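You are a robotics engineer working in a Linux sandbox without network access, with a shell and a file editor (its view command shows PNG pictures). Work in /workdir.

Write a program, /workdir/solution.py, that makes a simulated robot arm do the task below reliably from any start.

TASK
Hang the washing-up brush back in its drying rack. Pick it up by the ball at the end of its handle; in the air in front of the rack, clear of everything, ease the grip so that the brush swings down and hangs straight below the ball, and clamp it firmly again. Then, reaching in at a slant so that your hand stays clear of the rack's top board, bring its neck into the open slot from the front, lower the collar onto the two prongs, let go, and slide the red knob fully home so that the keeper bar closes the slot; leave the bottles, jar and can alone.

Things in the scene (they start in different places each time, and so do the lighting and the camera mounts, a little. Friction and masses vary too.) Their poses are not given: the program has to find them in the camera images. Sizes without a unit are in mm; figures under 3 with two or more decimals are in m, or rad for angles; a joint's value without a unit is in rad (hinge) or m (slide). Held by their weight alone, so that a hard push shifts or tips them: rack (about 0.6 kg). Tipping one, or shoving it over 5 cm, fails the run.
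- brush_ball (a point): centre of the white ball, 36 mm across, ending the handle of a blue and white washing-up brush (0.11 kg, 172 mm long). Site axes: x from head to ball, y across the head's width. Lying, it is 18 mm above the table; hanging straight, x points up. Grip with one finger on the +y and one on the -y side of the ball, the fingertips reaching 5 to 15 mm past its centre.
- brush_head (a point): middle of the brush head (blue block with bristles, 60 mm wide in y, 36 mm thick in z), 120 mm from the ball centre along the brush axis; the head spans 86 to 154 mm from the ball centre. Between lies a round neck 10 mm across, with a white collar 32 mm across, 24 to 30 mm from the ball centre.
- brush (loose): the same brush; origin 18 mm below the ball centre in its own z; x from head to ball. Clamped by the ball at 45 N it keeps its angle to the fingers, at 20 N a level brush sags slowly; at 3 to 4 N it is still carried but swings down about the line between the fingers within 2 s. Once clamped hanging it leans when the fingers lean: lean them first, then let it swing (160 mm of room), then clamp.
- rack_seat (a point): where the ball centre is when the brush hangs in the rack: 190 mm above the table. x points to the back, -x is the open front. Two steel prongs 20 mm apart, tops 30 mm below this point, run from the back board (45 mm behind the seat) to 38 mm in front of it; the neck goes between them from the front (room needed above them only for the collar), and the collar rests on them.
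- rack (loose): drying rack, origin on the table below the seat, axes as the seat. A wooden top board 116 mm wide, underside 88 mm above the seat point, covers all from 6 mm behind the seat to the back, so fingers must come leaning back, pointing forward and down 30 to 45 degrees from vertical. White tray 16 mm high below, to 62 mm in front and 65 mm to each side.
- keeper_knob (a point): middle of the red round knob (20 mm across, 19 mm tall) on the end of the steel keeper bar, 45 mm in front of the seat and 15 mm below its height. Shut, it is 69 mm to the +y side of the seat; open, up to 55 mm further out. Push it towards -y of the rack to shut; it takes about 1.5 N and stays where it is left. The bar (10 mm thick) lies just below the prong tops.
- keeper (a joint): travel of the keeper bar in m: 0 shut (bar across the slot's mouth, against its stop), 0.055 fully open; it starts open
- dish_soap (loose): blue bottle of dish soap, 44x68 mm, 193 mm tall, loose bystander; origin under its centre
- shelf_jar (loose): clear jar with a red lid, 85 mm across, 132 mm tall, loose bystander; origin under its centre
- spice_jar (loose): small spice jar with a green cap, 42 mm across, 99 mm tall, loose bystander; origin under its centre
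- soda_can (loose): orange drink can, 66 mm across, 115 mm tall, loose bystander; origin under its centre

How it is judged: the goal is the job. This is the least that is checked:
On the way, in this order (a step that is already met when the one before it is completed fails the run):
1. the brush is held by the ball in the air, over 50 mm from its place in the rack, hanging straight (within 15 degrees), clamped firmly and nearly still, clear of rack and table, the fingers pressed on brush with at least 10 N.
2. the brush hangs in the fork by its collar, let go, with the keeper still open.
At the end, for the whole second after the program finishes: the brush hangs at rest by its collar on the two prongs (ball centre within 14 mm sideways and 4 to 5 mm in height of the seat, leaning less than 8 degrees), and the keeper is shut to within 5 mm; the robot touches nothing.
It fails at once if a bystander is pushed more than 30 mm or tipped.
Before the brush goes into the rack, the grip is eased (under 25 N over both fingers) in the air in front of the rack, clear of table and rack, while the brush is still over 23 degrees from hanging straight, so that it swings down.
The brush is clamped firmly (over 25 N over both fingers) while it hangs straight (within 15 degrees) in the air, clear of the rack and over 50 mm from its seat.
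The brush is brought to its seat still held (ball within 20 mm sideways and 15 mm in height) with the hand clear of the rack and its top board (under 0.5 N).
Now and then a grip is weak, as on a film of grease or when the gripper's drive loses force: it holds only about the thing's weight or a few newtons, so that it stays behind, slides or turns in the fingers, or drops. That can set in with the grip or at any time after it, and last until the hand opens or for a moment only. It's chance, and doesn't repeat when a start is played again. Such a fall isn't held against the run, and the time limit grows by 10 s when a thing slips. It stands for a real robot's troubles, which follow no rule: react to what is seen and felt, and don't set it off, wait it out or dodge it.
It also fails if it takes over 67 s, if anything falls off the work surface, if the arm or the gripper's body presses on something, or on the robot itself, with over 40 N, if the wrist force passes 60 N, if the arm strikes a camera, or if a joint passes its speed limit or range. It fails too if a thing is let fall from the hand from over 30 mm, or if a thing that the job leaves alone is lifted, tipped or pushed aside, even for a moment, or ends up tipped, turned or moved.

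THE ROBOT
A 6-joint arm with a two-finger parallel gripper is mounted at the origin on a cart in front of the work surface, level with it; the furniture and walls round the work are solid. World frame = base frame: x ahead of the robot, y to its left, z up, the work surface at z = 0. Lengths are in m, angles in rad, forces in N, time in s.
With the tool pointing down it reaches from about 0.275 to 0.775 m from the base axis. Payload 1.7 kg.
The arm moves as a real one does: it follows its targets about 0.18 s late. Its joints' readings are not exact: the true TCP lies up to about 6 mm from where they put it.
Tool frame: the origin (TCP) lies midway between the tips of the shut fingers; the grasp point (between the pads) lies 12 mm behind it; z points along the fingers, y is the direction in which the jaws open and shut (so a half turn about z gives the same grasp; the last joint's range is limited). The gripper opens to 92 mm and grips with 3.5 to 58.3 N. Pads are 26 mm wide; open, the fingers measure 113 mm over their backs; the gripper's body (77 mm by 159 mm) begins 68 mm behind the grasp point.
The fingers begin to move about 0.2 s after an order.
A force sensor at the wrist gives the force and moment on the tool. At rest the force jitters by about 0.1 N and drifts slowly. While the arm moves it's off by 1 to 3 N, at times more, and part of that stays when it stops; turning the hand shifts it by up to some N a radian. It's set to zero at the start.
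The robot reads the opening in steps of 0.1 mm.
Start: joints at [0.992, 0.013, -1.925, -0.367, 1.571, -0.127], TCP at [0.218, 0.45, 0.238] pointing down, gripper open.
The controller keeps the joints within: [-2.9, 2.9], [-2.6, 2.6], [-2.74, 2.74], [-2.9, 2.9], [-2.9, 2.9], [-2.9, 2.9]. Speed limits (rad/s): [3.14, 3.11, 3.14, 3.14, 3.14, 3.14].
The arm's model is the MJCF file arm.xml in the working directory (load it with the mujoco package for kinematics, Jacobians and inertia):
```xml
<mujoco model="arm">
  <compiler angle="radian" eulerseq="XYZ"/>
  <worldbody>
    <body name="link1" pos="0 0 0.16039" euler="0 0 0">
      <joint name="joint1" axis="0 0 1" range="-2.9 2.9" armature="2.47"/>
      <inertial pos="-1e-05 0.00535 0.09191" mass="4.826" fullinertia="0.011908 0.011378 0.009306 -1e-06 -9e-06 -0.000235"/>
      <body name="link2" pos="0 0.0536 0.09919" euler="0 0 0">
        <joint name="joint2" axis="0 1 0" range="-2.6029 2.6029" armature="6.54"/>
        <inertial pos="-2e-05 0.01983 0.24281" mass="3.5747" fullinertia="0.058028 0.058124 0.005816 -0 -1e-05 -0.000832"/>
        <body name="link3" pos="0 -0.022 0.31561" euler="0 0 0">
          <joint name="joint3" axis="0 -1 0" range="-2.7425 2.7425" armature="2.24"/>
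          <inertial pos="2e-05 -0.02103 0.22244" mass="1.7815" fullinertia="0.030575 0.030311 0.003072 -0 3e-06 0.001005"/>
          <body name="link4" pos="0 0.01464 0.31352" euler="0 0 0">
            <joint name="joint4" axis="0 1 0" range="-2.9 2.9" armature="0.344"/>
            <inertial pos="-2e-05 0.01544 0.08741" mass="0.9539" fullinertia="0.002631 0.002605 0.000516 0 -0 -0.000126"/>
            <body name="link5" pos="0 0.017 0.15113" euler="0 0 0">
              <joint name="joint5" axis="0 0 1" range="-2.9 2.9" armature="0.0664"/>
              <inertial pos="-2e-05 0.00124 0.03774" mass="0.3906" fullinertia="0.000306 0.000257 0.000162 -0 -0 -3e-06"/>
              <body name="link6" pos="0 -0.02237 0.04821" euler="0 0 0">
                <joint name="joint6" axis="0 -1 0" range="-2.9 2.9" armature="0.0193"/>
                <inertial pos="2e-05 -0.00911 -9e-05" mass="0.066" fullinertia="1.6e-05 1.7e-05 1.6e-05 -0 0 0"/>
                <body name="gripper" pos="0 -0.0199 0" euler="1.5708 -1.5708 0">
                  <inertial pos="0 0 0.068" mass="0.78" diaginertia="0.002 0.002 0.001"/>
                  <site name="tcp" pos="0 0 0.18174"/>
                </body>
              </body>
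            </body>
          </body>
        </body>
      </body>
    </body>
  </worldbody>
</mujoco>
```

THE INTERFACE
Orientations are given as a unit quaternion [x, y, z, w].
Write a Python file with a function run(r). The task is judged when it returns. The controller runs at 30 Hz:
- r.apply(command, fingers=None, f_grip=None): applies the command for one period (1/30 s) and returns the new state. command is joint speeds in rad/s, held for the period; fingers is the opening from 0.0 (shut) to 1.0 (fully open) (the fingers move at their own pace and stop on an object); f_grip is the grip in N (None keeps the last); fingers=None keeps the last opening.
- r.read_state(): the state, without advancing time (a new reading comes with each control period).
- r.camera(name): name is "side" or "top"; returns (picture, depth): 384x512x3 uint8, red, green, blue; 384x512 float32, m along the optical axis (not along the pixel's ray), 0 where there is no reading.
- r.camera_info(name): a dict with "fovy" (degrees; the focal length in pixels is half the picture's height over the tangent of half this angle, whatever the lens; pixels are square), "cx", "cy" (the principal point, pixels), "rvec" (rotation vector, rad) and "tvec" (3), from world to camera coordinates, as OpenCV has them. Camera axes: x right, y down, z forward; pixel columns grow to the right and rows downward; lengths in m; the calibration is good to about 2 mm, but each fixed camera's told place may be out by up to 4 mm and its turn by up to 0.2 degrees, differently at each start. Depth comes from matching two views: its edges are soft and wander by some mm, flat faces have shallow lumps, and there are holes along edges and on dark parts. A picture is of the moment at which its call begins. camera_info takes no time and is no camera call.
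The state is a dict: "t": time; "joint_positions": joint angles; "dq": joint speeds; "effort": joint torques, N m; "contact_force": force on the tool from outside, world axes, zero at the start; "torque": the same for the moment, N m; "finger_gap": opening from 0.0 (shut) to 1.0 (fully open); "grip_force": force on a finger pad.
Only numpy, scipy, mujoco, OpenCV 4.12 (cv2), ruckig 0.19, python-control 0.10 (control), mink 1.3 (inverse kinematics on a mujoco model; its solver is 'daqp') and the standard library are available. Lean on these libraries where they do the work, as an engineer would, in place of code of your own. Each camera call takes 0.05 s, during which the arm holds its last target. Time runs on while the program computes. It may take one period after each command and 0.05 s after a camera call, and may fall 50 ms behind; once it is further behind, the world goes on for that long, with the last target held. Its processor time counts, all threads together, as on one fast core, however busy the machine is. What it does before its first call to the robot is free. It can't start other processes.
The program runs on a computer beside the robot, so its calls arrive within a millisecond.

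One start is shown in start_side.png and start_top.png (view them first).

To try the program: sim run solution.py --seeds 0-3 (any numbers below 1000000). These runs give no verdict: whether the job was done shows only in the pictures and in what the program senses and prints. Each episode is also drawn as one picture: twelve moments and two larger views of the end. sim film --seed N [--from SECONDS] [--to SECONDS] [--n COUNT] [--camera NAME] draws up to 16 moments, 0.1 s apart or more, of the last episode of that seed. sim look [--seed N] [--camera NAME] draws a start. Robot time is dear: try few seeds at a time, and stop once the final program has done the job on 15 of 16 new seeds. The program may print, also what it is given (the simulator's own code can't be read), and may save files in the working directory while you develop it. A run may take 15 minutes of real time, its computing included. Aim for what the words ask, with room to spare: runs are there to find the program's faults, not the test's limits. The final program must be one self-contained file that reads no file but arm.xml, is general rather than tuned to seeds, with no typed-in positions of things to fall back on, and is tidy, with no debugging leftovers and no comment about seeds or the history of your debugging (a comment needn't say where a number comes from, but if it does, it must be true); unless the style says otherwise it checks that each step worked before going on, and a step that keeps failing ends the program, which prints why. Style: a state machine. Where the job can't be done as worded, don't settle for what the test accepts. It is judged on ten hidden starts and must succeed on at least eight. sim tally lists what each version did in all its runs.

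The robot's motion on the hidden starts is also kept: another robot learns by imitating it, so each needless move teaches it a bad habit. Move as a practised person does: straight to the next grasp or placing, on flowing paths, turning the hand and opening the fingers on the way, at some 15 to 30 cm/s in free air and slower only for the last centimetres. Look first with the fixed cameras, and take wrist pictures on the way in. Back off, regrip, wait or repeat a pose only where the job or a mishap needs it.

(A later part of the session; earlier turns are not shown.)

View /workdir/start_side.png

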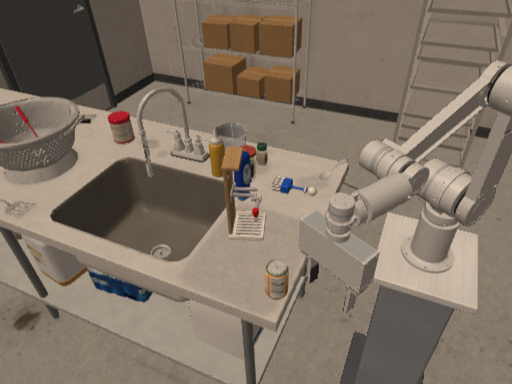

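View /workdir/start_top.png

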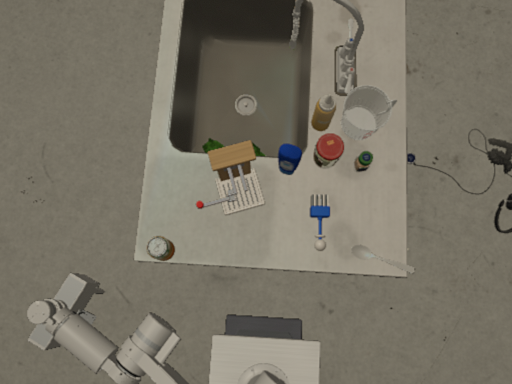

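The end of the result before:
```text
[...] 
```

```bash
cd /workdir; cat > slip.py <<'E'
def swing(self):
    arm=self.arm; arm.grip(11); arm.wait(1.2); t0=arm.state['t']; out=[]; z0=None
    while arm.state['t']<t0+14 and not self.lost():
        u=arm.state['t']-t0
        f=np.interp(u%1.6,(0,.6,1.3,1.31),(11,4,4,11)) if MODE=='ramp' else 4.0
        arm.grip(f); arm.wait(2*DT); b=Eyes.held_brush(self.eyes,self.ball_in_hand())
        if b is None: continue
        z=b.p[2]*1e3
        if z0 is None or abs(z-z0)>1.8: out.append('%.1fs f=%.1f z=%.1f sw=%.0f'%(u,f,z,np.degrees(self.eyes.swing_of(b)))); z0=z
    print(MODE,out,'lost',self.lost(),'end sw',b and np.degrees(self.eyes.swing_of(b))); return None
Job.swing=swing
E
i=0; for c in 17:ramp 17:const 0:ramp 0:const; do i=$((i+1)); (cat solution.py slip.py; echo "MODE='${c#*:}'") > dev$i.py; sim run dev$i.py --seeds ${c%%:*} > out$i.txt 2>&1 & done; wait; cat out[1-4].txt | grep -v drawn
```

```text
seed 17: ran (23.23 s)
  peaks (forces smoothed over 0.04 s; joint_speed as a share of its limit): {'wrist_N': 2.8, 'joint_speed': 0.32}
  printed:
      0.0 s  survey
      0.0 s  pick
      4.3 s  carry
      6.6 s  swing
    ramp ['0.0s f=11.0 z=294.7 sw=8'] lost False end sw 4.922738345708882
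     21.9 s  done: the brush hangs in the rack and the keeper is shut
1 run
seed 17: ran (23.23 s)
  peaks (forces smoothed over 0.04 s; joint_speed as a share of its limit): {'wrist_N': 2.8, 'joint_speed': 0.32}
  printed:
      0.0 s  survey
      0.0 s  pick
      4.3 s  carry
      6.6 s  swing
    const ['0.0s f=4.0 z=294.9 sw=6'] lost False end sw 3.794112069808799
     21.9 s  done: the brush hangs in the rack and the keeper is shut
1 run
seed 0: ran (23.33 s)
  peaks (forces smoothed over 0.04 s; joint_speed as a share of its limit): {'wrist_N': 2.05, 'joint_speed': 0.28}
  printed:
      0.0 s  survey
      0.0 s  pick
      4.3 s  carry
      6.7 s  swing
    ramp ['0.0s f=11.0 z=297.7 sw=-9'] lost False end sw -7.502695274412979
     22.0 s  done: the brush hangs in the rack and the keeper is shut
1 run
seed 0: ran (23.33 s)
  peaks (forces smoothed over 0.04 s; joint_speed as a share of its limit): {'wrist_N': 2.05, 'joint_speed': 0.28}
  printed:
      0.0 s  survey
      0.0 s  pick
      4.3 s  carry
      6.7 s  swing
    const ['0.0s f=4.0 z=297.9 sw=-9'] lost False end sw -5.627344470561455
     22.0 s  done: the brush hangs in the rack and the keeper is shut
1 run
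```

```bash
cd /workdir; cat solution.py | sed -n 1,470p
```

```bash
cd /workdir; cat solution.py | sed -n '471,$p'; python -m pyflakes solution.py; awk 'length>120' solution.py
```

```text
"""Hang the washing-up brush in its drying rack and shut the keeper.

A state machine (class Job) drives the arm (class Arm) from what the two fixed
cameras show (class Eyes) and what the wrist and the fingers feel.  Things are
located by fitting their known outlines to colour edges.  The held brush is
measured against the rack in the same pictures, so that the errors of the
cameras and of the arm's readings drop out before the neck enters the slot.
"""
import itertools
from collections import Counter, deque, namedtuple
from functools import partial

import cv2
import mink
import mujoco
import numpy as np
from scipy.ndimage import uniform_filter1d
from scipy.spatial.transform import Rotation

cv2.setNumThreads(1)

DT = 1 / 30
UP = np.array([0.0, 0.0, 1.0])


# ---------------------------------------------------------------- geometry

class Pose(namedtuple("Pose", "p R")):
    """Origin and axes of a body in the world."""

    def world(self, local):
        return np.asarray(local) @ self.R.T + self.p

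    def local(self, world):
        return (np.asarray(world) - self.p) @ self.R

    @property
    def yaw(self):
        return np.arctan2(self.R[1, 0], self.R[0, 0])


def turn(axes, angles):
    return Rotation.from_euler(axes, angles).as_matrix()


def wrap(angle):
    return (angle + np.pi) % (2 * np.pi) - np.pi


def grid(xs, ys, zs):
    return np.array(list(itertools.product(xs, ys, zs)), float)


def bevelled_box(centre, half, bevel):
    corners = grid((-1, 1), (-1, 1), (-1, 1))
    return np.vstack([corners * (half - bevel * (1 - axis)) for axis in np.eye(3)]) + centre


def rod(x0, x1, radius):
    a = np.linspace(0, 2 * np.pi, 16, endpoint=False)
    return np.array([(x, radius * np.cos(t), radius * np.sin(t)) for x in (x0, x1) for t in a])


# Brush frame: origin at the ball's centre, x towards the head, y across the head.
BALL_RADIUS = 0.018
BRUSH_LENGTH = 0.154
BLOCK_MIDDLE = 0.103
NECK_AT_PRONGS = 0.04
BLOCK = bevelled_box((BLOCK_MIDDLE, 0, 0), (0.016, 0.029, 0.017), 0.003)
BRISTLES = grid((0.119, BRUSH_LENGTH), (-0.027, 0.027), (-0.015, 0.015))
NECK = rod(0.030, 0.086, 0.005)
COLLAR = rod(0.024, 0.030, 0.016)
BLUE_SPOTS = np.vstack([grid((0.094, 0.103, 0.112), (-0.02, 0, 0.02), (0,)),
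                        grid(np.linspace(0.045, 0.075, 7), (0,), (0,))])
BARE_SPOTS = np.vstack([grid((0.04, 0.055), (-0.018, 0.018), (-0.018, 0.018)), [(0.16, 0, 0)]])

# Rack frame: origin at the seat, x to the back, z up.
SEAT_HEIGHT = 0.190
BOARD_TOP = grid((0.005, 0.058), (-0.058, 0.058), (0.100,))
KNOB_X, KNOB_Z = -0.045, -0.015
KNOB_SHUT, KNOB_TRAVEL, KNOB_RADIUS = 0.069, 0.055, 0.010


# -------------------------------------------------------------- perception

class Camera:
    def __init__(self, info):
        self.f = 192 / np.tan(np.radians(info["fovy"]) / 2)
        self.centre = np.array([info["cx"], info["cy"]], float)
        self.R = Rotation.from_rotvec(info["rvec"]).as_matrix()
        self.origin = -self.R.T @ info["tvec"]

    def project(self, points):
        c = (points - self.origin) @ self.R.T
        return c[..., :2] / c[..., 2:] * self.f + self.centre

    def jacobian(self, points):
        """Pixels per metre of world motion, (n, 2, 3)."""
        c = (points - self.origin) @ self.R.T
        return self.f / c[:, 2, None, None] * (self.R[:2] - (c[:, :2] / c[:, 2:])[:, :, None] * self.R[2])

    def rays(self, pixels):
        xy = (pixels - self.centre) / self.f
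        return np.concatenate([xy, np.ones_like(xy[..., :1])], -1) @ self.R

    def at_height(self, pixels, z):
        ray = self.rays(pixels)
        return self.origin + ray * (z - self.origin[2]) / ray[..., 2:]

    def cloud(self, depth, mask):
        mask = mask & (depth > 0)
        return self.origin + self.rays(pixels_of(mask)) * depth[mask][:, None]


def pixels_of(mask):
    return np.argwhere(mask)[:, ::-1].astype(float)


def blobs(mask, least_area):
    _, labels, stats, _ = cv2.connectedComponentsWithStats(mask.astype(np.uint8))
    return [labels == i for i in np.flatnonzero(stats[:, cv2.CC_STAT_AREA] >= least_area) if i]


def sample(image, pixels):
    return cv2.remap(image, pixels.astype(np.float32), None, cv2.INTER_LINEAR)


def blueness(picture):
    red, _, blue = cv2.split(picture)
    return np.clip(((blue - red) / (blue + red + 20) - 0.1) / 0.2, 0, 1)


class Outline:
    """Silhouette of a convex solid: points on it, their pixels and outward normals."""

    def __init__(self, camera, solid):
        uv = camera.project(solid)
        a = cv2.convexHull(uv.astype(np.float32), returnPoints=False)[:, 0]
        b = np.roll(a, -1)
        side = uv[b] - uv[a]
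        length = np.linalg.norm(side, axis=1)
        self._normals = side[:, ::-1] * (1, -1) / length[:, None]
        self._offsets = np.sum(self._normals * uv[a], 1)
        ends = np.cumsum(length)
        s = np.arange(0.5, ends[-1], 1.0)
        k = np.searchsorted(ends, s)
        share = ((ends[k] - s) / length[k])[:, None]
        self.points = share * solid[a[k]] + (1 - share) * solid[b[k]]
        self.pixels = camera.project(self.points)
        self.normals = self._normals[k]

    def outside(self, other):
        """How far, in pixels, each point of the other outline lies outside this one."""
        return np.max(other.pixels @ self._normals.T - self._offsets, 1)


def board_edges(camera, rack):
    board = Outline(camera, rack.world(BOARD_TOP))
    return board.points, board.normals


def blue_edges(camera, brush):
    """Border of what shows of the brush's blue block and neck."""
    block, neck, collar = (Outline(camera, brush.world(s)) for s in (BLOCK, NECK, COLLAR))
    on_block = neck.outside(block) > 2
    on_neck = block.outside(neck) > 3
    on_collar = np.zeros(len(collar.points), bool)
    if brush.local(camera.origin)[0] < BLOCK_MIDDLE:
        on_neck &= collar.outside(neck) > 1
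        on_collar = neck.outside(collar) < -0.3
    else:
        on_block &= Outline(camera, brush.world(BRISTLES)).outside(block) > 0
    return (np.vstack([block.points[on_block], neck.points[on_neck], collar.points[on_collar]]),
            np.vstack([block.normals[on_block], neck.normals[on_neck], -collar.normals[on_collar]]))


def block_edges(camera, brush):
    block = Outline(camera, brush.world(BLOCK))
    return block.points, block.normals


def pinched_ball_edges(across, camera, brush):
    """The ball's two flanks, which stand out against the dark finger pads."""
    along = np.cross(brush.p - camera.origin, across)
    along /= np.linalg.norm(along)
    a = np.linspace(-0.5, 0.5, 7)
    rim = np.outer(np.cos(a), across) + np.outer(np.sin(a), along)
    points = brush.p + BALL_RADIUS * np.vstack([rim, -rim])
    normals = camera.project(points) - camera.project(brush.p)
    return points, normals / np.linalg.norm(normals, axis=1, keepdims=True)


def edge_offsets(image, pixels, normals, reach):
    """Distance along each normal to the image's steepest fall, and whether there is one."""
    steps = np.arange(-reach - 1, reach + 1.01, 0.25)
    profile = sample(image, pixels[:, None] + steps[:, None] * normals[:, None])
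    fall, at = profile[:, :-4] - profile[:, 4:], steps[2:-2]
    best = np.argmax(fall * np.exp(-0.5 * (at / reach) ** 2), 1)
    peak = fall[np.arange(len(fall)), best]
    weight = np.maximum(fall - 0.6 * peak[:, None], 0) * (abs(at - at[best, None]) <= 1.25) + 1e-9
    return weight @ at / weight.sum(1), peak > 10


def fit_pose(guess, spread, views, axes=np.eye(3)):
    """Move a body until its edges lie on those in the pictures.

    spread: how far the guess may be out, in shifts along and turns about the axes.
    views: (camera, image in which the body is bright, function giving its edges).
    Returns the pose and, for each view, the share of the edges that was found.
    """
    pose, change = guess, np.zeros(6)
    prior = np.diag(1 / np.square(spread))
    for reach in (4, 3, 2, 1.5, 1.5):
        hessian, gradient, support = prior.copy(), -prior @ change, []
        for camera, image, edges in views:
            points, normals = edges(camera, pose)
            offset, found = edge_offsets(image, camera.project(points), normals, reach)
            pull = np.einsum("ni,nij->nj", normals, camera.jacobian(points))
            J = np.hstack([pull @ axes, np.cross(points - pose.p, pull) @ axes])
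            weight = found / (1 + (offset / (0.4 * reach)) ** 2) / 0.5 ** 2
            hessian += J.T @ (weight[:, None] * J)
            gradient += J.T @ (weight * offset)
            support.append(np.mean(found & (abs(offset) < 1)))
        change = change + np.linalg.solve(hessian, gradient)
        pose = Pose(guess.p + axes @ change[:3],
                    Rotation.from_rotvec(axes @ change[3:]).as_matrix() @ guess.R)
    return pose, support


def best_brush(camera, blue, anchors, rotations, anchor_x=0.0):
    """The brush pose that best explains the blue pixels, and its score (1 at best).

    Tries every rotation with the point anchor_x of the brush's axis at every anchor.
    """
    R = np.repeat(rotations, len(anchors), 0)
    p = np.tile(anchors, (len(rotations), 1)) - anchor_x * R[:, :, 0]

    def mean_blue(spots):
        return sample(blue, camera.project(p[:, None] + spots @ R.transpose(0, 2, 1))).mean(1)

    score = mean_blue(BLUE_SPOTS) - mean_blue(BARE_SPOTS)
    near_best = np.flatnonzero(score > score.max() - 0.03)
    heads = p[near_best] + BLOCK_MIDDLE * R[near_best, :, 0]
    both = np.hstack([p[near_best], heads])
    k = near_best[np.argmin(np.linalg.norm(both - both.mean(0), axis=1))]
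    return Pose(p[k], R[k]), score[k]


def blue_contrast(picture):
    """Bright wherever the brush is blue, in light or in shade."""
    red, _, blue = cv2.split(picture)
    return 0.25 * blue - red


class Eyes:
    """Positions are in the top camera's frame; the side camera is aligned to it at the rack."""

    FIXED = 1e-6
    ON_TABLE = (0.01, 0.01, FIXED, FIXED, FIXED, 0.1)
    CELL, MAP_CELLS = 0.005, 400

    def __init__(self, robot):
        self.robot = robot
        self.top, self.side = (Camera(robot.camera_info(name)) for name in ("top", "side"))
        self.gains = {}
        self.rack = None
        self.knob_y = None
        self.side_shift = np.zeros(2)
        self.backdrop = None
        self.heights = None
        self.roll = np.eye(3)       # of the brush in the hand, about its own axis

    def _look(self, name):
        """Picture and depth; the picture is balanced so that the scene's median colour is mid grey."""
        picture, depth = self.robot.camera(name)
        if name not in self.gains:
            self.gains[name] = np.diag(128 / np.maximum(np.median(picture[::4, ::4], (0, 1)), 1))
        return cv2.transform(picture.astype(np.float32), self.gains[name]), depth

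    def survey(self, arm_points):
        """Find the rack, map what stands about, and return the lying brush (or None)."""
        picture, depth = self._look("top")
        side_picture, _ = self._look("side")
        if not self._find_rack(picture, depth):
            return None
        self._align_side(side_picture)
        self._map_heights(depth, arm_points)
        brush = self._lying_brush(picture, depth, side_picture)
        if brush is not None:
            other_blue = (blueness(side_picture) > 0.3).astype(np.uint8)
            for solid in (BLOCK, NECK):
                hull = cv2.convexHull(np.round(self.side.project(brush.world(solid))).astype(np.int32))
                cv2.fillConvexPoly(other_blue, hull, 0)
            other_blue = cv2.morphologyEx(other_blue, cv2.MORPH_OPEN, np.ones((3, 3)))
            self.backdrop = cv2.dilate(other_blue, np.ones((3, 3))) > 0
        return brush

    def _find_rack(self, picture, depth):
        red, _, blue = cv2.split(picture)
        height = SEAT_HEIGHT + BOARD_TOP[0, 2]
        wood = (red - blue > 0.15 * red) & (depth > 0)
        wood[wood] = abs(self.top.cloud(depth, wood)[:, 2] - height) < 0.03
        for blob in blobs(wood, 250):
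            points = self.top.at_height(pixels_of(blob), height)
            short = np.linalg.eigh(np.cov(points[:, :2].T))[1][:, 0]
            for back in sorted((short, -short), key=lambda d: -d @ points[0, :2]):
                R = turn("z", np.arctan2(back[1], back[0]))
                self.rack = Pose(points.mean(0) - R @ BOARD_TOP.mean(0), R)
                self._refit_rack(picture)
                if self._refit_rack(picture) and self.knob_y is not None:
                    return True
        return False

    def _refit_rack(self, picture):
        red, green, blue = cv2.split(picture)
        rack, (support,) = fit_pose(self.rack, self.ON_TABLE, [(self.top, red - blue, board_edges)])
        if support > 0.5:
            self.rack = rack
        redness = np.clip((red - np.maximum(green, blue)) / (red + 20) - 0.25, 0, 0.2)
        points = self.rack.local(self.top.at_height(pixels_of(redness > 0), SEAT_HEIGHT + KNOB_Z + 0.004))
        on_track = ((abs(points[:, 0] - KNOB_X) < 0.02)
                    & (abs(points[:, 1] - KNOB_SHUT - KNOB_TRAVEL / 2) < KNOB_TRAVEL))
        self.knob_y = None
        if on_track.sum() >= 15:
            self.knob_y = np.average(points[on_track, 1], weights=redness[redness > 0][on_track])
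        return support > 0.5

    def update_rack(self):
        """Measure the rack and its knob afresh; False if the rack is not seen."""
        return self._refit_rack(self._look("top")[0])

    def _align_side(self, picture):
        red, _, blue = cv2.split(picture)
        seen, _ = fit_pose(self.rack, (0.01, 0.01) + (self.FIXED,) * 4,
                           [(self.side, red - 0.5 * blue, board_edges)], self.side.R.T)
        middle = BOARD_TOP.mean(0)
        shift = self.side.project(seen.world(middle)) - self.side.project(self.rack.world(middle))
        self.side.centre += shift
        self.side_shift += shift

    def for_arm(self, point):
        """The best guess of where a point is for the arm: both cameras' calibrations, averaged."""
        J = np.vstack([camera.jacobian(point[None])[0, :, :2] for camera in (self.top, self.side)])
        shift = np.linalg.lstsq(J, np.r_[0, 0, self.side_shift], rcond=None)[0]
        return point + np.r_[shift, 0]

    def _cells(self, points):
        cells = np.round(points[:, :2] / self.CELL).astype(int) + self.MAP_CELLS // 2
        return tuple(np.clip(cells, 0, self.MAP_CELLS - 1).T)

    def _map_heights(self, depth, arm_points):
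        not_arm = np.ones(depth.shape, np.uint8)
        for u, v in np.round(self.top.project(arm_points)).astype(int).tolist():
            cv2.circle(not_arm, (u, v), 60, 0, -1)
        cloud = self.top.cloud(depth, not_arm > 0)
        cloud = cloud[cloud[:, 2] > 0.06]
        rack_parts = np.vstack([
            grid(np.arange(-0.058, 0.06, 0.004), np.arange(-0.06, 0.061, 0.004), (0.016 - SEAT_HEIGHT,)),
            grid(np.arange(-0.055, 0.05, 0.004), np.arange(-0.02, 0.04, 0.004), (-0.025,)),
            grid((KNOB_X,), np.arange(0, self.knob_y + KNOB_RADIUS, 0.004), (-0.005,)),
            grid(np.arange(0.006, 0.06, 0.004), np.arange(-0.058, 0.06, 0.004), (0.1,))])
        cloud = np.vstack([cloud, self.rack.world(rack_parts)])
        heights = np.zeros((self.MAP_CELLS, self.MAP_CELLS), np.float32)
        np.maximum.at(heights, self._cells(cloud), cloud[:, 2])
        self.heights = cv2.dilate(heights, cv2.getStructuringElement(cv2.MORPH_ELLIPSE, (5, 5)))

    def blocked(self, points):
        """How many of the points lie in or under the rack or a bystander."""
        return np.count_nonzero(points[:, 2] < self.heights[self._cells(points)])

    def lying_brush(self):
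        picture, depth = self._look("top")
        self._refit_rack(picture)
        return self._lying_brush(picture, depth, self._look("side")[0])

    def _lying_brush(self, picture, depth, side_picture):
        blue = blueness(picture)
        yaws = np.radians(np.arange(0, 360, 4))
        best, best_score = None, 0.6
        for core in blobs(cv2.erode((blue > 0.5).astype(np.uint8), np.ones((7, 7))), 2):
            cloud = self.top.cloud(depth, core)
            low = cloud[cloud[:, 2] < 0.085]
            if len(low) < 2:
                continue
            z = max(BALL_RADIUS, np.median(low[:, 2]) - 0.025)
            head = self.top.at_height(self.top.project(low).mean(0), z)
            anchors = head + grid((-0.005, 0, 0.005), (-0.005, 0, 0.005), (0,))
            brush, score = best_brush(self.top, blue, anchors, turn("z", yaws[:, None]), BLOCK_MIDDLE)
            if score > best_score:
                best, best_score = brush, score
        if best is None:
            return None
        views = [(self.top, blue_contrast(picture), blue_edges),
                 (self.side, blue_contrast(side_picture), blue_edges)]
        flat = Pose(self.top.at_height(self.top.project(best.p), BALL_RADIUS), best.R)
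        brush, support = fit_pose(flat, self.ON_TABLE, views)
        if min(support) > 0.85:
            return brush
        # Dropped, it may rest on the edge of its head or be propped up on something.
        fits = [(brush, support)]
        for roll in (0, np.pi / 2):
            guess = Pose(best.p, best.R @ turn("x", roll))
            fits.append(fit_pose(guess, (0.015, 0.015, 0.01, 0.2, 0.15, 0.1), views, best.R))
        brush, support = max(fits, key=lambda fit: sum(fit[1]))
        if support[0] < 0.6:
            return None
        return Pose(np.r_[brush.p[:2], max(brush.p[2], BALL_RADIUS)], brush.R)

    def _side_view(self):
        """The side picture, and its blue pixels with those that were there anyway dimmed."""
        picture, _ = self._look("side")
        return picture, blueness(picture) * np.where(self.backdrop, np.float32(0.25), np.float32(1))

    def brush_near(self, ball, yaw):
        """The brush lying flat about there, or None.  The side camera sees it under the hand."""
        picture, blue = self._side_view()
        shifts = np.arange(-4, 5) * 0.006
        guess, score = best_brush(self.side, blue, grid(ball[0] + shifts, ball[1] + shifts, (BALL_RADIUS,)),
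                                  turn("z", yaw + np.radians(np.arange(-25, 26, 5))[:, None]))
        brush, (support,) = fit_pose(guess, self.ON_TABLE, [(self.side, blue_contrast(picture), blue_edges)])
        return brush if score > 0.6 and support > 0.8 else None

    def held_brush(self, ball, precise=False):
        """The brush held near `ball` in front of the rack, or None.

        The side camera gives its swing and height; if precise, the top camera
        adds the ball's place across the slot.
        """
        picture, blue = self._side_view()
        shifts = np.arange(-2, 3) * 0.006
        guess, score = best_brush(self.side, blue, ball + grid(shifts, (0,), shifts) @ self.rack.R.T,
                                  self.rack.R @ turn("y", np.radians(np.arange(0, 360, 6))[:, None]) @ self.roll)
        if score < 0.45:
            return None
        views = [(self.side, blue_contrast(picture), blue_edges)]
        if precise:
            red, green, _ = cv2.split(self._look("top")[0])
            views.append((self.top, red + green, partial(pinched_ball_edges, self.rack.R[:, 1])))
        across = (0.008, 0.04) if precise else (self.FIXED, self.FIXED)
        spread = (0.008, across[0], 0.008, across[1], 0.1, 0.1)
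        brush, support = fit_pose(guess, spread, views, self.rack.R)
        if precise:
            brush, support = fit_pose(brush, spread, views, self.rack.R)
            return brush if min(support) > 0.6 else None
        return brush if support[0] > 0.7 else guess

    def hanging_brush(self):
        """How far behind the seat the brush hangs on the prongs, or None if it does not."""
        picture, _ = self._look("side")
        views = [(self.side, blue_contrast(picture), block_edges)]
        spread = (0.01, self.FIXED, 0.001, self.FIXED, 0.01, 0.03)
        straight = self.rack.R @ turn("y", np.pi / 2) @ self.roll
        brush, (support,) = max((fit_pose(Pose(self.rack.world((x, 0, 0)), straight), spread, views, self.rack.R)
                                 for x in (0, -0.015, -0.03)), key=lambda fit: fit[1])
        blue = sample(blueness(picture), self.side.project(brush.world(BLUE_SPOTS[None, :9]))).mean()
        return self.rack.local(brush.p)[0] if support > 0.6 and blue > 0.6 else None

    def swing_of(self, brush):
        """Angle from hanging straight, positive with the head towards the rack."""
        axis = self.rack.R.T @ brush.R[:, 0]
        return np.arctan2(axis[0], -axis[2])


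# ------------------------------------------------------------------ motion

# A hand pose is (x, y, z, yaw, lean): the TCP, the heading across the line between
# the fingers, and how far the fingers point forward along that heading from straight down.
FULL_OPENING = 0.092
FINGER_THICKNESS = 0.0105
PAD_HALF_WIDTH = 0.013
```

```text

Leg = namedtuple("Leg", "hand speed blend", defaults=(0.0,))


def tool_axes(yaw, lean):
    return turn("ZY", (yaw, -lean)) @ np.diag([1.0, -1.0, -1.0])


def hand_pose(point, yaw, lean, past=0.0):
    """The hand with its fingertips `past` beyond the point."""
    return np.r_[point + past * tool_axes(yaw, lean)[:, 2], yaw, lean]


def shifted(hand, shift):
    return hand + np.r_[shift, 0, 0]


def hand_points(hand, gap):
    """Points on the fingers and on the gripper's body."""
    half = np.array([gap / 2, gap / 2 + FINGER_THICKNESS])
    return Pose(hand[:3], tool_axes(*hand[3:])).world(np.vstack([
        grid((-PAD_HALF_WIDTH, PAD_HALF_WIDTH), np.r_[-half, half], (0, -0.03, -0.06)),
        grid(np.linspace(-0.039, 0.039, 5), np.linspace(-0.08, 0.08, 9), (-0.08, -0.15))]))


class Path:
    """Straight legs with rounded corners; `schedule` is the distance gone at each control period."""

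    METRIC = np.array([1, 1, 1, 0.2, 0.2])
    ACCELERATION = 0.8

    def __init__(self, start, legs):
        def span(a, b):
            return np.linalg.norm((b - a) * self.METRIC) + 1e-9

        points, speeds = [start], [legs[0].speed]
        for leg, following in zip(legs, legs[1:] + legs[-1:]):
            last, corner = points[-1], leg.hand
            enter = corner + (last - corner) * min(1, leg.blend / span(last, corner))
            leave = corner + (following.hand - corner) * min(0.8, leg.blend / span(corner, following.hand))
            for u in np.linspace(0, 1, 41)[1:]:
                points.append(last + u * (enter - last))
                speeds.append(leg.speed)
            for u in np.linspace(0, 1, 41)[1:]:
                points.append((1 - u) ** 2 * enter + 2 * u * (1 - u) * corner + u ** 2 * leave)
                speeds.append(leg.speed + u * (following.speed - leg.speed))
        points, speeds = np.array(points), np.array(speeds)
        steps = np.diff(points, axis=0) * self.METRIC
        moves = np.linalg.norm(steps, axis=1) > 1e-9
        self.points, speeds, steps = points[np.r_[True, moves]], speeds[np.r_[True, moves]], steps[moves]
        lengths = np.linalg.norm(steps, axis=1)
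        self.s = np.r_[0, np.cumsum(lengths)]
        bends = np.linalg.norm(np.diff(steps / lengths[:, None], axis=0), axis=1)
        radii = (lengths[1:] + lengths[:-1]) / 2 / (bends + 1e-9)
        speeds[1:-1] = np.minimum(speeds[1:-1], np.sqrt(self.ACCELERATION * radii) + 0.01)
        speeds[[0, -1]] = 0
        gains = 2 * self.ACCELERATION * lengths
        for i in range(len(gains)):
            speeds[i + 1] = min(speeds[i + 1], np.sqrt(speeds[i] ** 2 + gains[i]))
        for i in reversed(range(len(gains))):
            speeds[i] = min(speeds[i], np.sqrt(speeds[i + 1] ** 2 + gains[i]))
        times = np.r_[0, np.cumsum(2 * lengths / (speeds[1:] + speeds[:-1]))]
        ticks = np.arange(-2 * DT, times[-1] + 3 * DT, DT)
        self.schedule = uniform_filter1d(np.interp(ticks, times, self.s), 5, mode="nearest")[1:]

    def at(self, s):
        return np.array([np.interp(s, self.s, column) for column in self.points.T])


class Arm:
    LAG = 0.2
    JOINT_SPEED = 2.4
    BRAKING = 2.0

    def __init__(self):
        self.model = mujoco.MjModel.from_xml_path("arm.xml")
        self.config = mink.Configuration(self.model)
        self.task = mink.FrameTask("tcp", "site", position_cost=1.0, orientation_cost=0.3)
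        self.limits = [mink.ConfigurationLimit(self.model, min_distance_from_limits=0.03)]
        self.torques = deque(maxlen=15)
        self.robot = self.state = self.q = self.hand = None
        self.fingers, self.force = 1.0, 20.0

    def connect(self, robot):
        self.robot = robot
        self.state = robot.read_state()
        self.q = np.array(self.state["joint_positions"])
        self.torques.append(self.state["torque"])
        tcp = self._tcp(self.q)
        self.hand = np.r_[tcp.p, tcp.yaw, 0.0]

    def _tcp(self, q):
        self.config.update(q)
        tcp = self.config.get_transform_frame_to_world("tcp", "site")
        return Pose(tcp.translation().copy(), tcp.rotation().as_matrix())

    def _solve(self, hand, rounds):
        self.config.update(self.q)
        self.task.set_target(mink.SE3.from_rotation_and_translation(
            mink.SO3.from_matrix(tool_axes(*hand[3:])), hand[:3]))
        for _ in range(rounds):
            step = mink.solve_ik(self.config, [self.task], 1.0, "daqp", damping=1e-7, limits=self.limits)
            self.config.integrate_inplace(step / max(1, abs(step).max() / 0.4), 1.0)
        return self.config.q

    def can_reach(self, hand):
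        """Whether the pose is reached with the joints off their limits and the wrist off the base."""
        q = self._solve(hand, 8)
        wrist = self.config.data.body("link4").xpos
        return (np.linalg.norm(self.task.compute_error(self.config)) < 0.002
                and np.all(abs(q) < self.model.jnt_range[:, 1] - 0.09)
                and (wrist[2] > 0.2 or (wrist[2] > 0.07 and np.hypot(*wrist[:2]) > 0.16)))

    def skeleton(self):
        """Points along the links, from the base to the TCP."""
        tcp = self._tcp(self.q)
        joints = np.vstack([self.config.data.xpos, tcp.p])
        return np.linspace(joints[:-1], joints[1:], 10).reshape(-1, 3)

    @property
    def position(self):
        """Where the TCP is now; self.hand is where it is told to be."""
        return self._tcp(self.state["joint_positions"]).p

    @property
    def gap(self):
        return self.state["finger_gap"] * FULL_OPENING

    def torque(self, samples=1):
        return np.mean(list(self.torques)[-samples:], 0)

    def grip(self, force):
        self.fingers, self.force = 0.0, force

    def open(self, gap):
        self.fingers = gap / FULL_OPENING

    def step(self):
        speeds = (self._solve(self.hand, 2) - self.q) / DT
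        speeds /= max(1, abs(speeds).max() / self.JOINT_SPEED)
        self.q = self.q + speeds * DT
        self.state = self.robot.apply(speeds, fingers=self.fingers, f_grip=self.force)
        self.torques.append(self.state["torque"])

    def wait(self, seconds, until=lambda: False):
        for _ in range(round(seconds / DT)):
            self.step()
            if until():
                return True
        return False

    def follow(self, legs, until=lambda: False):
        """Run through the legs without stopping; True if `until` cut the move short."""
        path = Path(self.hand, legs)
        for s, stride in zip(path.schedule, np.diff(path.schedule, prepend=0)):
            self.hand = path.at(s)
            self.step()
            if until():
                while stride > self.BRAKING * DT ** 2:
                    stride -= self.BRAKING * DT ** 2
                    s += stride
                    self.hand = path.at(s)
                    self.step()
                return True
        return False

    def yield_to_contact(self):
        """Take the target, which runs ahead of the arm, back to where the hand is."""
        back = self.position - self.hand[:3]
        for share in (0.5, 0.3, 0.2):
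            self.hand = shifted(self.hand, share * back)
            self.step()


# ----------------------------------------------------------- state machine

FAST, STEADY, SLOW, GENTLE, CREEP = 0.28, 0.15, 0.06, 0.03, 0.012
CLAMP_FORCE, BRAKE_FORCE, SWING_FORCE, LEAST_FORCE = 50.0, 11.0, 4.0, 3.5
GRASP_DEPTH = 0.010
WIDE_GAP, NARROW_GAP = 0.066, 0.052
RACK_LEAN, LEAN_TRIM = np.radians(39.5), np.radians(5)
COLLAR_CLEARANCE = 0.012
TOUCH_TORQUE = 0.09


class GiveUp(Exception):
    pass


class Job:
    """Each state is a method that returns the next state, or None when the job is done.

    survey > pick > carry > swing > clamp > insert > release > shut > verify
    After a mishap: put_down, search, back_out, retake.
    """

    MAX_VISITS = 5

    def __init__(self, robot):
        self.arm = Arm()
        self.arm.connect(robot)
        self.eyes = Eyes(robot)
        self.lookout = self.arm.hand.copy()
        self.brush = None           # as last seen lying
        self.first_grasp = None
        self.grasp = None
        self.gaps = (WIDE_GAP, NARROW_GAP)
        self.head_direction = None  # level, from the ball to the head as picked up
        self.rest_torque = None
        self.ball_offset = None     # from the TCP as ordered to the ball as seen
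        self.tip_offset = None      # from the TCP as ordered to where the cameras would see it
        self.hang_lean = RACK_LEAN

    def run(self):
        state, visits = self.survey, Counter()
        try:
            while state is not None:
                visits[state] += 1
                if visits[state] > self.MAX_VISITS:
                    raise GiveUp(f"step '{state.__name__}' keeps failing")
                self.say(state.__name__)
                state = state()
            self.say("done: the brush hangs in the rack and the keeper is shut")
        except GiveUp as reason:
            self.say(f"giving up: {reason}")

    def say(self, text):
        print(f"{self.arm.state['t']:5.1f} s  {text}")

    def mishap(self, text, state):
        self.say(text)
        return state

    # -- helpers

    def lost(self):
        return self.arm.gap < BALL_RADIUS * 1.4

    def firm(self):
        return not self.lost() and self.arm.state["grip_force"] > 0.7 * CLAMP_FORCE

    def close_firmly(self):
        self.arm.grip(CLAMP_FORCE)
        self.arm.wait(0.8, lambda: self.firm() or self.lost())
        self.arm.wait(0.07)
        return self.firm()

    def open_fingers(self, gap):
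        self.arm.open(gap)
        if not self.arm.wait(1.5, lambda: self.arm.gap > 0.047):
            raise GiveUp("the fingers do not open")

    def at_rack(self, x, y, z):
        """The hand pose that puts the ball, as last measured in the hand, at a place in the rack's frame."""
        rack = self.eyes.rack
        return np.r_[rack.world((x, y, z)) - self.ball_offset, rack.yaw, self.hang_lean]

    def tips_at_rack(self, x, y, z):
        rack = self.eyes.rack
        return np.r_[rack.world((x, y, z)) - self.tip_offset, rack.yaw, self.hang_lean]

    def swing_pose(self):
        """In front of the rack, with room for the brush to swing past the board and the prongs."""
        rack = self.eyes.rack
        for x, z in ((-0.178, 0.11), (-0.170, 0.14), (-0.155, 0.175), (-0.135, 0.21)):
            hand = hand_pose(self.eyes.for_arm(rack.world((x, 0, z))), rack.yaw, RACK_LEAN, GRASP_DEPTH)
            if self.arm.can_reach(hand):
                return hand
        raise GiveUp("no place in front of the rack is within reach")

    def ball_in_hand(self):
        hand = self.arm.hand
        return hand[:3] - GRASP_DEPTH * tool_axes(*hand[3:])[:, 2]

    def plan_grasp(self):
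        """Hand pose and opening: upright and wide, unless something is in the way."""
        ball = self.eyes.for_arm(self.brush.p)
        bearing = np.arctan2(ball[1], ball[0])
        yaw = bearing + wrap(2 * (self.brush.yaw - bearing)) / 2
        options = []
        for lean, gap in itertools.product(np.radians((0, 20, 35, -20, -35)), self.gaps):
            room = ball[2] - 0.006 - PAD_HALF_WIDTH * abs(np.sin(lean))
            hand = hand_pose(ball, yaw, lean, min(GRASP_DEPTH, room / np.cos(lean)))
            if self.arm.can_reach(hand):
                approach = (hand_pose(hand[:3], yaw, lean, -back) for back in (0, 0.04, 0.08))
                options.append((sum(self.eyes.blocked(hand_points(h, gap)) for h in approach), hand, gap))
                if options[-1][0] == 0:
                    break
        blocked, hand, gap = min(options, key=lambda option: option[0], default=(np.inf, None, None))
        if blocked > 6:
            raise GiveUp("the brush lies where the hand cannot get at its ball")
        return hand, gap

    def way_is_clear(self, start, end, carried=np.zeros((0, 3))):
        """Whether the hand, and any points it carries, pass well above everything."""
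        return not any(
            self.eyes.blocked(np.vstack([hand_points(hand, WIDE_GAP),
                                         Pose(hand[:3], tool_axes(*hand[3:])).world(carried)]) - 0.02 * UP)
            for hand in np.linspace(start, end, 7)[1:-1])

    def plan_approach(self):
        """Over to above the ball and down the fingers' line."""
        hand, grasp = self.arm.hand, self.grasp
        axis = tool_axes(*grasp[3:])[:, 2]
        # Beside a brush that has been dropped there may be things too low for the height map.
        last_speed = SLOW if self.first_grasp is None else CREEP
        legs = [Leg(shifted(grasp, -0.034 * axis), FAST, 0.008), Leg(shifted(grasp, -0.02 * axis), SLOW),
                Leg(grasp, last_speed)]
        if np.linalg.norm(np.cross(hand[:3] - grasp[:3], axis)) < 0.03:
            return legs if hand[2] > grasp[2] + 0.03 else [Leg(grasp, 2 * CREEP)]
        for height in (0.18, 0.25, 0.32):
            above = shifted(grasp, -height * axis)
            risen = np.r_[hand[:2], max(hand[2], above[2]), hand[3:]]
            if self.way_is_clear(risen, above):
                break
        rise = [Leg(risen, FAST, 0.08)] if risen[2] > hand[2] + 0.01 else []
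        return rise + [Leg(above, FAST, 0.11)] + legs

    def plan_carry(self):
        """Draw the head clear of its neighbours, rise past them, and lean on the way to the rack."""
        start, goal = self.arm.hand, self.swing_pose()
        head = self.brush.world(grid(np.linspace(0.09, BRUSH_LENGTH + 0.02, 7), np.linspace(-0.035, 0.035, 7), (0,)))
        both = np.vstack([head, hand_points(start, 2 * BALL_RADIUS)]) + 0.03 * UP
        back = min((-distance * self.head_direction for distance in (0.02, 0.035, 0.05, 0.08, 0.11, 0.0)),
                   key=lambda shift: self.eyes.blocked(both + shift))
        carried = Pose(start[:3], tool_axes(*start[3:])).local(head)
        for height, lean in itertools.product((0.2, 0.27, 0.34), (0.7 * RACK_LEAN, start[4])):
            raised = np.r_[start[:3] + 1.2 * back + height * UP, start[3], lean]
            if self.arm.can_reach(raised) and self.way_is_clear(raised, goal, carried):
                break
        return [Leg(shifted(start, back + 0.045 * UP), STEADY, 0.025), Leg(raised, FAST, 0.09), Leg(goal, FAST)]

    # -- the job

    def survey(self):
        self.brush = self.eyes.survey(self.arm.skeleton())
        if self.brush is None:
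            return self.mishap("the rack or the brush is not seen", self.survey)
        return self.pick

    def pick(self):
        arm = self.arm
        self.grasp, gap = self.plan_grasp()
        legs = self.plan_approach()
        self.head_direction = turn("z", self.brush.yaw)[:, 0]
        self.eyes.roll = turn("x", np.arctan2(self.brush.R[2, 1], self.brush.R[2, 2]))
        if self.first_grasp is None:
            self.first_grasp = self.grasp
        forces = deque([arm.state["contact_force"]], maxlen=8)

        def hit():
            forces.append(arm.state["contact_force"])
            return np.linalg.norm(forces[-1] - forces[0]) > 6

        arm.open(gap)
        if arm.follow(legs, hit) or arm.wait(arm.LAG / 2, hit):
            arm.yield_to_contact()
            if np.linalg.norm(arm.hand[:3] - self.grasp[:3]) > 0.004:
                self.gaps = (NARROW_GAP,) if gap == WIDE_GAP else (WIDE_GAP, NARROW_GAP)
                arm.follow([Leg(shifted(arm.hand, 0.035 * UP), STEADY)])
                return self.mishap("the fingers hit something on the way in", self.search)
            arm.follow([Leg(shifted(arm.hand, 0.001 * UP), GENTLE)])
            arm.wait(2 * arm.LAG)
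        self.rest_torque = arm.torque(4)
        if self.close_firmly() and arm.gap < 2 * BALL_RADIUS + 0.004:
            return self.carry
        if self.lost() or self.firm():
            return self.mishap("the ball is not between the fingers", self.search)
        self.open_fingers(gap)
        self.say("the grip is weak: closing afresh")
        return self.carry if self.close_firmly() else self.search

    def carry(self):
        arm, start = self.arm, self.arm.hand
        legs = self.plan_carry()
        weighed, firm_lately = [], deque([True], maxlen=8)

        def slipping():
            """The grip has given way, or the head's moment is missing once the ball is off the table."""
            if not weighed and start[4] == 0 and arm.position[2] > start[2] + 0.035:
                weighed.append((arm.torque(3) - self.rest_torque) @ np.cross(UP, self.head_direction))
            firm_lately.append(self.firm())
            return self.lost() or not any(firm_lately) or (weighed and weighed[0] < 0.035)

        if arm.follow(legs, slipping) or arm.wait(arm.LAG, slipping):
            return self.mishap("the brush slips in the fingers", self.put_down)
        brush = self.eyes.held_brush(self.ball_in_hand())
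        if brush is None or abs(self.eyes.swing_of(brush)) < np.radians(35):
            return self.mishap("the brush has turned in the fingers on the way", self.put_down)
        return self.swing

    def swing(self):
        """Let it swing down against the pads' friction, then ease further so that it settles."""
        arm, began, swings = self.arm, self.arm.state["t"], deque(maxlen=3)
        arm.grip(BRAKE_FORCE)
        arm.wait(0.9, self.lost)
        eased = arm.state["t"]
        while not self.lost() and arm.state["t"] < began + 5:
            since = arm.state["t"] - eased
            arm.grip(np.interp(since, (0, 0.6, 0.9, 1.2), (BRAKE_FORCE, SWING_FORCE, SWING_FORCE, LEAST_FORCE)))
            arm.wait(2 * DT)
            brush = self.eyes.held_brush(self.ball_in_hand())
            swings.append(np.degrees(self.eyes.swing_of(brush)) if brush else np.nan)
            if len(swings) == 3 and np.ptp(swings) < 2.5 and abs(swings[-1]) < 5 + 1.5 * since:
                break
        return self.clamp

    def clamp(self):
        arm = self.arm
        if not self.close_firmly():
            return self.mishap("the clamp does not hold", self.put_down)
        arm.wait(arm.LAG)
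        brush = self.eyes.held_brush(self.ball_in_hand(), precise=True)
        if brush is None:
            return self.mishap("the hanging brush is not seen clearly", self.clamp)
        swing = self.eyes.swing_of(brush)
        if abs(swing) > np.radians(13):
            return self.mishap("the brush does not hang straight", self.swing)
        across = self.eyes.rack.R[:, 1]
        if abs(across @ brush.R[:, 0]) > np.sin(np.radians(10)):
            return self.mishap("the brush hangs askew in the fingers", self.put_down)
        # What is left of the swing is taken out by leaning the hand on the way in.  It is
        # the neck, just under the collar, that has to be centred in the slot.
        trim = np.clip(swing, -LEAN_TRIM, LEAN_TRIM)
        self.hang_lean = RACK_LEAN - trim
        neck = brush.world((NECK_AT_PRONGS, 0, 0)) - arm.hand[:3]
        self.ball_offset = Rotation.from_rotvec(across * trim).apply(neck) + NECK_AT_PRONGS * UP
        self.tip_offset = brush.p - self.eyes.for_arm(brush.p)
        self.tip_offset += across * (across @ (brush.p - arm.hand[:3] - self.tip_offset))
        return self.insert

    def insert(self):
        arm, rack, z = self.arm, self.eyes.rack, COLLAR_CLEARANCE
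        legs = [Leg(self.at_rack(-0.115, 0, z), FAST, 0.05), Leg(self.at_rack(-0.055, 0, z), STEADY),
                Leg(self.at_rack(0, 0, z), SLOW, 0.005), Leg(self.at_rack(0, 0, 0.006), GENTLE),
                Leg(self.at_rack(0, 0, -0.008), CREEP)]
        free_torque = arm.torque(3)

        def ball():
            return rack.local(arm.position + self.ball_offset)

        def touched():
            nonlocal free_torque
            if ball()[0] < -0.075:
                free_torque = arm.torque(4)
            return self.lost() or np.linalg.norm(arm.torque() - free_torque) > TOUCH_TORQUE

        if rack.local(arm.hand[:3] + self.ball_offset)[0] > -0.075:
            legs = legs[2:]
        touching = arm.follow(legs, touched) or arm.wait(arm.LAG, touched)
        carried = (arm.torque() - free_torque) @ rack.R[:, 1] < 0
        arm.yield_to_contact()
        if self.lost():
            return self.mishap("the brush has dropped", self.search)
        if touching and carried and abs(ball()[0]) < 0.008:
            return self.release
        return self.mishap("the collar did not come to rest on the prongs", self.back_out)

    def release(self):
        self.open_fingers(NARROW_GAP)
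        if self.eyes.hanging_brush() is None:
            return self.mishap("the brush is not on the prongs", self.search)
        return self.shut

    def shut(self):
        """Go round the knob and push it home with the back of the shut fingers.

        The rack slides at little more than the keeper's own drag, so the push is
        slow, bears down a little, and ends where the camera says the stop is.
        """
        arm, eyes = self.arm, self.eyes
        if not eyes.update_rack() or eyes.knob_y is None:
            return self.mishap("the knob is not seen", self.shut)
        touch, home = (y + KNOB_RADIUS + FINGER_THICKNESS for y in (eyes.knob_y, KNOB_SHUT))
        x, z, front, over = KNOB_X + 0.003, KNOB_Z, KNOB_X - 0.012, KNOB_Z + 0.038
        start, across = eyes.rack.local(arm.hand[:3] + self.tip_offset), eyes.rack.R[:, 1]
        legs = [Leg(self.tips_at_rack(front, touch + 0.022, over), FAST, 0.025),
                Leg(self.tips_at_rack(x, touch + 0.02, z), STEADY, 0.016),
                Leg(self.tips_at_rack(x, touch + 0.003, z), SLOW),
                Leg(self.tips_at_rack(x, min(touch, home + 0.003), z - 0.005), GENTLE)]
        if start[0] > front:
            legs.insert(0, Leg(self.tips_at_rack(front, start[1], over), STEADY, 0.022))

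        def shut_fingers_when_clear():
            if eyes.rack.local(arm.position + self.ball_offset)[0] < -0.03:
                arm.grip(CLAMP_FORCE / 2)

        arm.follow(legs, shut_fingers_when_clear)
        if eyes.update_rack() and eyes.knob_y is not None:
            rest = np.clip(eyes.knob_y - KNOB_SHUT, 0, 0.02) - (arm.position - arm.hand[:3]) @ across
            if rest > 0.0003:
                arm.follow([Leg(shifted(arm.hand, -rest * across), 2 * CREEP)])
        arm.wait(arm.LAG)
        arm.follow([Leg(shifted(arm.hand, 0.014 * across), STEADY, 0.01),
                    Leg(shifted(arm.hand, eyes.rack.R @ (-0.04, 0.02, 0.045)), STEADY)])
        arm.wait(arm.LAG)
        return self.verify

    def verify(self):
        eyes = self.eyes
        if not eyes.update_rack() or eyes.knob_y is None:
            return self.mishap("the knob is not seen", self.verify)
        if eyes.knob_y > KNOB_SHUT + 0.003:
            return self.mishap("the keeper is not home", self.shut)
        behind = eyes.hanging_brush()
        if behind is None or abs(behind) > 0.014:
            raise GiveUp("the keeper is shut, but the brush is not seen at its seat")
        return None

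    # -- recovery

    def leave_rack(self):
        """The legs that take the hand straight out of the slot, if it is in there."""
        if self.ball_offset is None:
            return []
        x, y, z = self.eyes.rack.local(self.arm.hand[:3] + self.ball_offset)
        if x < -0.11 or abs(y) > 0.03 or z < -0.02:
            return []
        return [Leg(self.at_rack(x - 0.005, y, z + 0.005), SLOW, 0.004),
                Leg(self.at_rack(-0.125, y, z + 0.005), STEADY, 0.04)]

    def back_out(self):
        self.arm.follow(self.leave_rack() + [Leg(self.swing_pose(), FAST)], self.lost)
        self.arm.wait(2 * self.arm.LAG)
        self.eyes.update_rack()
        return self.search if self.lost() else self.clamp

    def put_down(self):
        """Lay the brush on the table, so that the hand can open and take a fresh grip."""
        arm = self.arm
        if self.lost():
            return self.search
        if arm.hand[2] < self.grasp[2] + 0.11:
            down = np.r_[arm.hand[:2], self.grasp[2] + 0.002, arm.hand[3], self.grasp[4]]
            arm.follow([Leg(shifted(down, 0.015 * UP), STEADY)], self.lost)
            arm.grip(BRAKE_FORCE)
            self.lower([Leg(down, GENTLE)], 3)
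        else:
            self.lay_down()
        return self.search

    def lower(self, legs, force):
        """Follow the legs until the table pushes back with this force."""
        arm = self.arm
        lifts = deque([arm.state["contact_force"][2]], maxlen=10)

        def down():
            lifts.append(arm.state["contact_force"][2])
            return self.lost() or lifts[-1] > np.median(lifts) + force

        if arm.follow(legs, down) or arm.wait(arm.LAG, down):
            arm.yield_to_contact()

    def lay_down(self):
        """Let the brush hang, stand it on its bristles where it first lay, and tip it over backwards."""
        arm = self.arm
        forward = self.head_direction = turn("z", self.first_grasp[3])[:, 0]
        hanging = shifted(self.first_grasp, (BRUSH_LENGTH + 0.005) * UP - 0.025 * forward)
        if arm.follow([Leg(hanging, FAST)], self.lost):
            return
        arm.grip(BRAKE_FORCE)
        if arm.wait(0.8, self.lost):
            return
        standing = shifted(self.first_grasp, (BRUSH_LENGTH - BALL_RADIUS) * UP + 0.11 * forward)
        self.lower([Leg(shifted(standing, 0.02 * UP), STEADY, 0.01), Leg(shifted(standing, -0.004 * UP), GENTLE)], 1.5)
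        if self.lost():
            return
        # The ball circles the near edge of the bristles, a little inside, so that they stay on the table.
        a = np.radians((15, 30, 45, 60, 75, 89))[:, None]
        arc = ((BRUSH_LENGTH * np.cos(a) + BALL_RADIUS * np.sin(a) - BRUSH_LENGTH - 0.002) * UP
               - (BRUSH_LENGTH * np.sin(a) + BALL_RADIUS * (1 - np.cos(a))) * forward)
        self.lower([Leg(shifted(arm.hand, shift), STEADY, 0.02) for shift in arc[:-1]]
                   + [Leg(shifted(arm.hand, arc[-1]), SLOW)], 6)

    def search(self):
        """Open the hand, take it out of the cameras' way as far as needed, and find the brush."""
        arm, eyes = self.arm, self.eyes
        legs = self.leave_rack()
        self.open_fingers(NARROW_GAP if legs else self.gaps[0])
        if legs:
            arm.follow(legs + [Leg(self.swing_pose(), FAST)])
            arm.wait(arm.LAG)
        if self.tip_offset is not None and eyes.hanging_brush() is not None:
            return self.retake
        if arm.hand[2] < self.grasp[2] + 0.11:
            yaw = np.arctan2(self.head_direction[1], self.head_direction[0])
            self.brush = self.resting_brush(lambda: eyes.brush_near(self.ball_in_hand(), yaw))
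            if self.brush is not None:
                return self.pick
        for share in (0.0, 0.5, 1.0):
            if share:
                up = np.r_[arm.hand[:2], max(arm.hand[2], self.lookout[2]), arm.hand[3:]]
                arm.follow([Leg(up, FAST, 0.08), Leg(up + share * (self.lookout - up), FAST)])
            self.brush = self.resting_brush(eyes.lying_brush)
            if self.brush is not None:
                return self.pick
        raise GiveUp("the brush is nowhere to be seen")

    def resting_brush(self, look):
        """The lying brush, once two looks agree."""
        before = None
        for _ in range(6):
            self.arm.wait(self.arm.LAG)
            brush = look()
            if brush is None and before is None:
                return None
            if brush and before and np.linalg.norm(brush.p - before.p) < 0.003:
                return brush
            before = brush
        return None

    def retake(self):
        """The brush has dropped onto the prongs: take it by the ball again to seat it properly."""
        x = self.eyes.hanging_brush()
        if x is None:
            return self.search
        self.hang_lean = RACK_LEAN
        self.ball_offset = self.tip_offset - GRASP_DEPTH * tool_axes(self.eyes.rack.yaw, RACK_LEAN)[:, 2]
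        self.arm.open(NARROW_GAP)
        self.arm.follow([Leg(self.at_rack(x - 0.04, 0, 0.03), FAST, 0.03), Leg(self.at_rack(x, 0, 0), SLOW)])
        self.arm.wait(self.arm.LAG)
        if not self.close_firmly():
            return self.search
        self.arm.follow([Leg(self.at_rack(x, 0, COLLAR_CLEARANCE), SLOW)])
        self.arm.wait(2 * self.arm.LAG)
        return self.insert


def run(r):
    Job(r).run()
```

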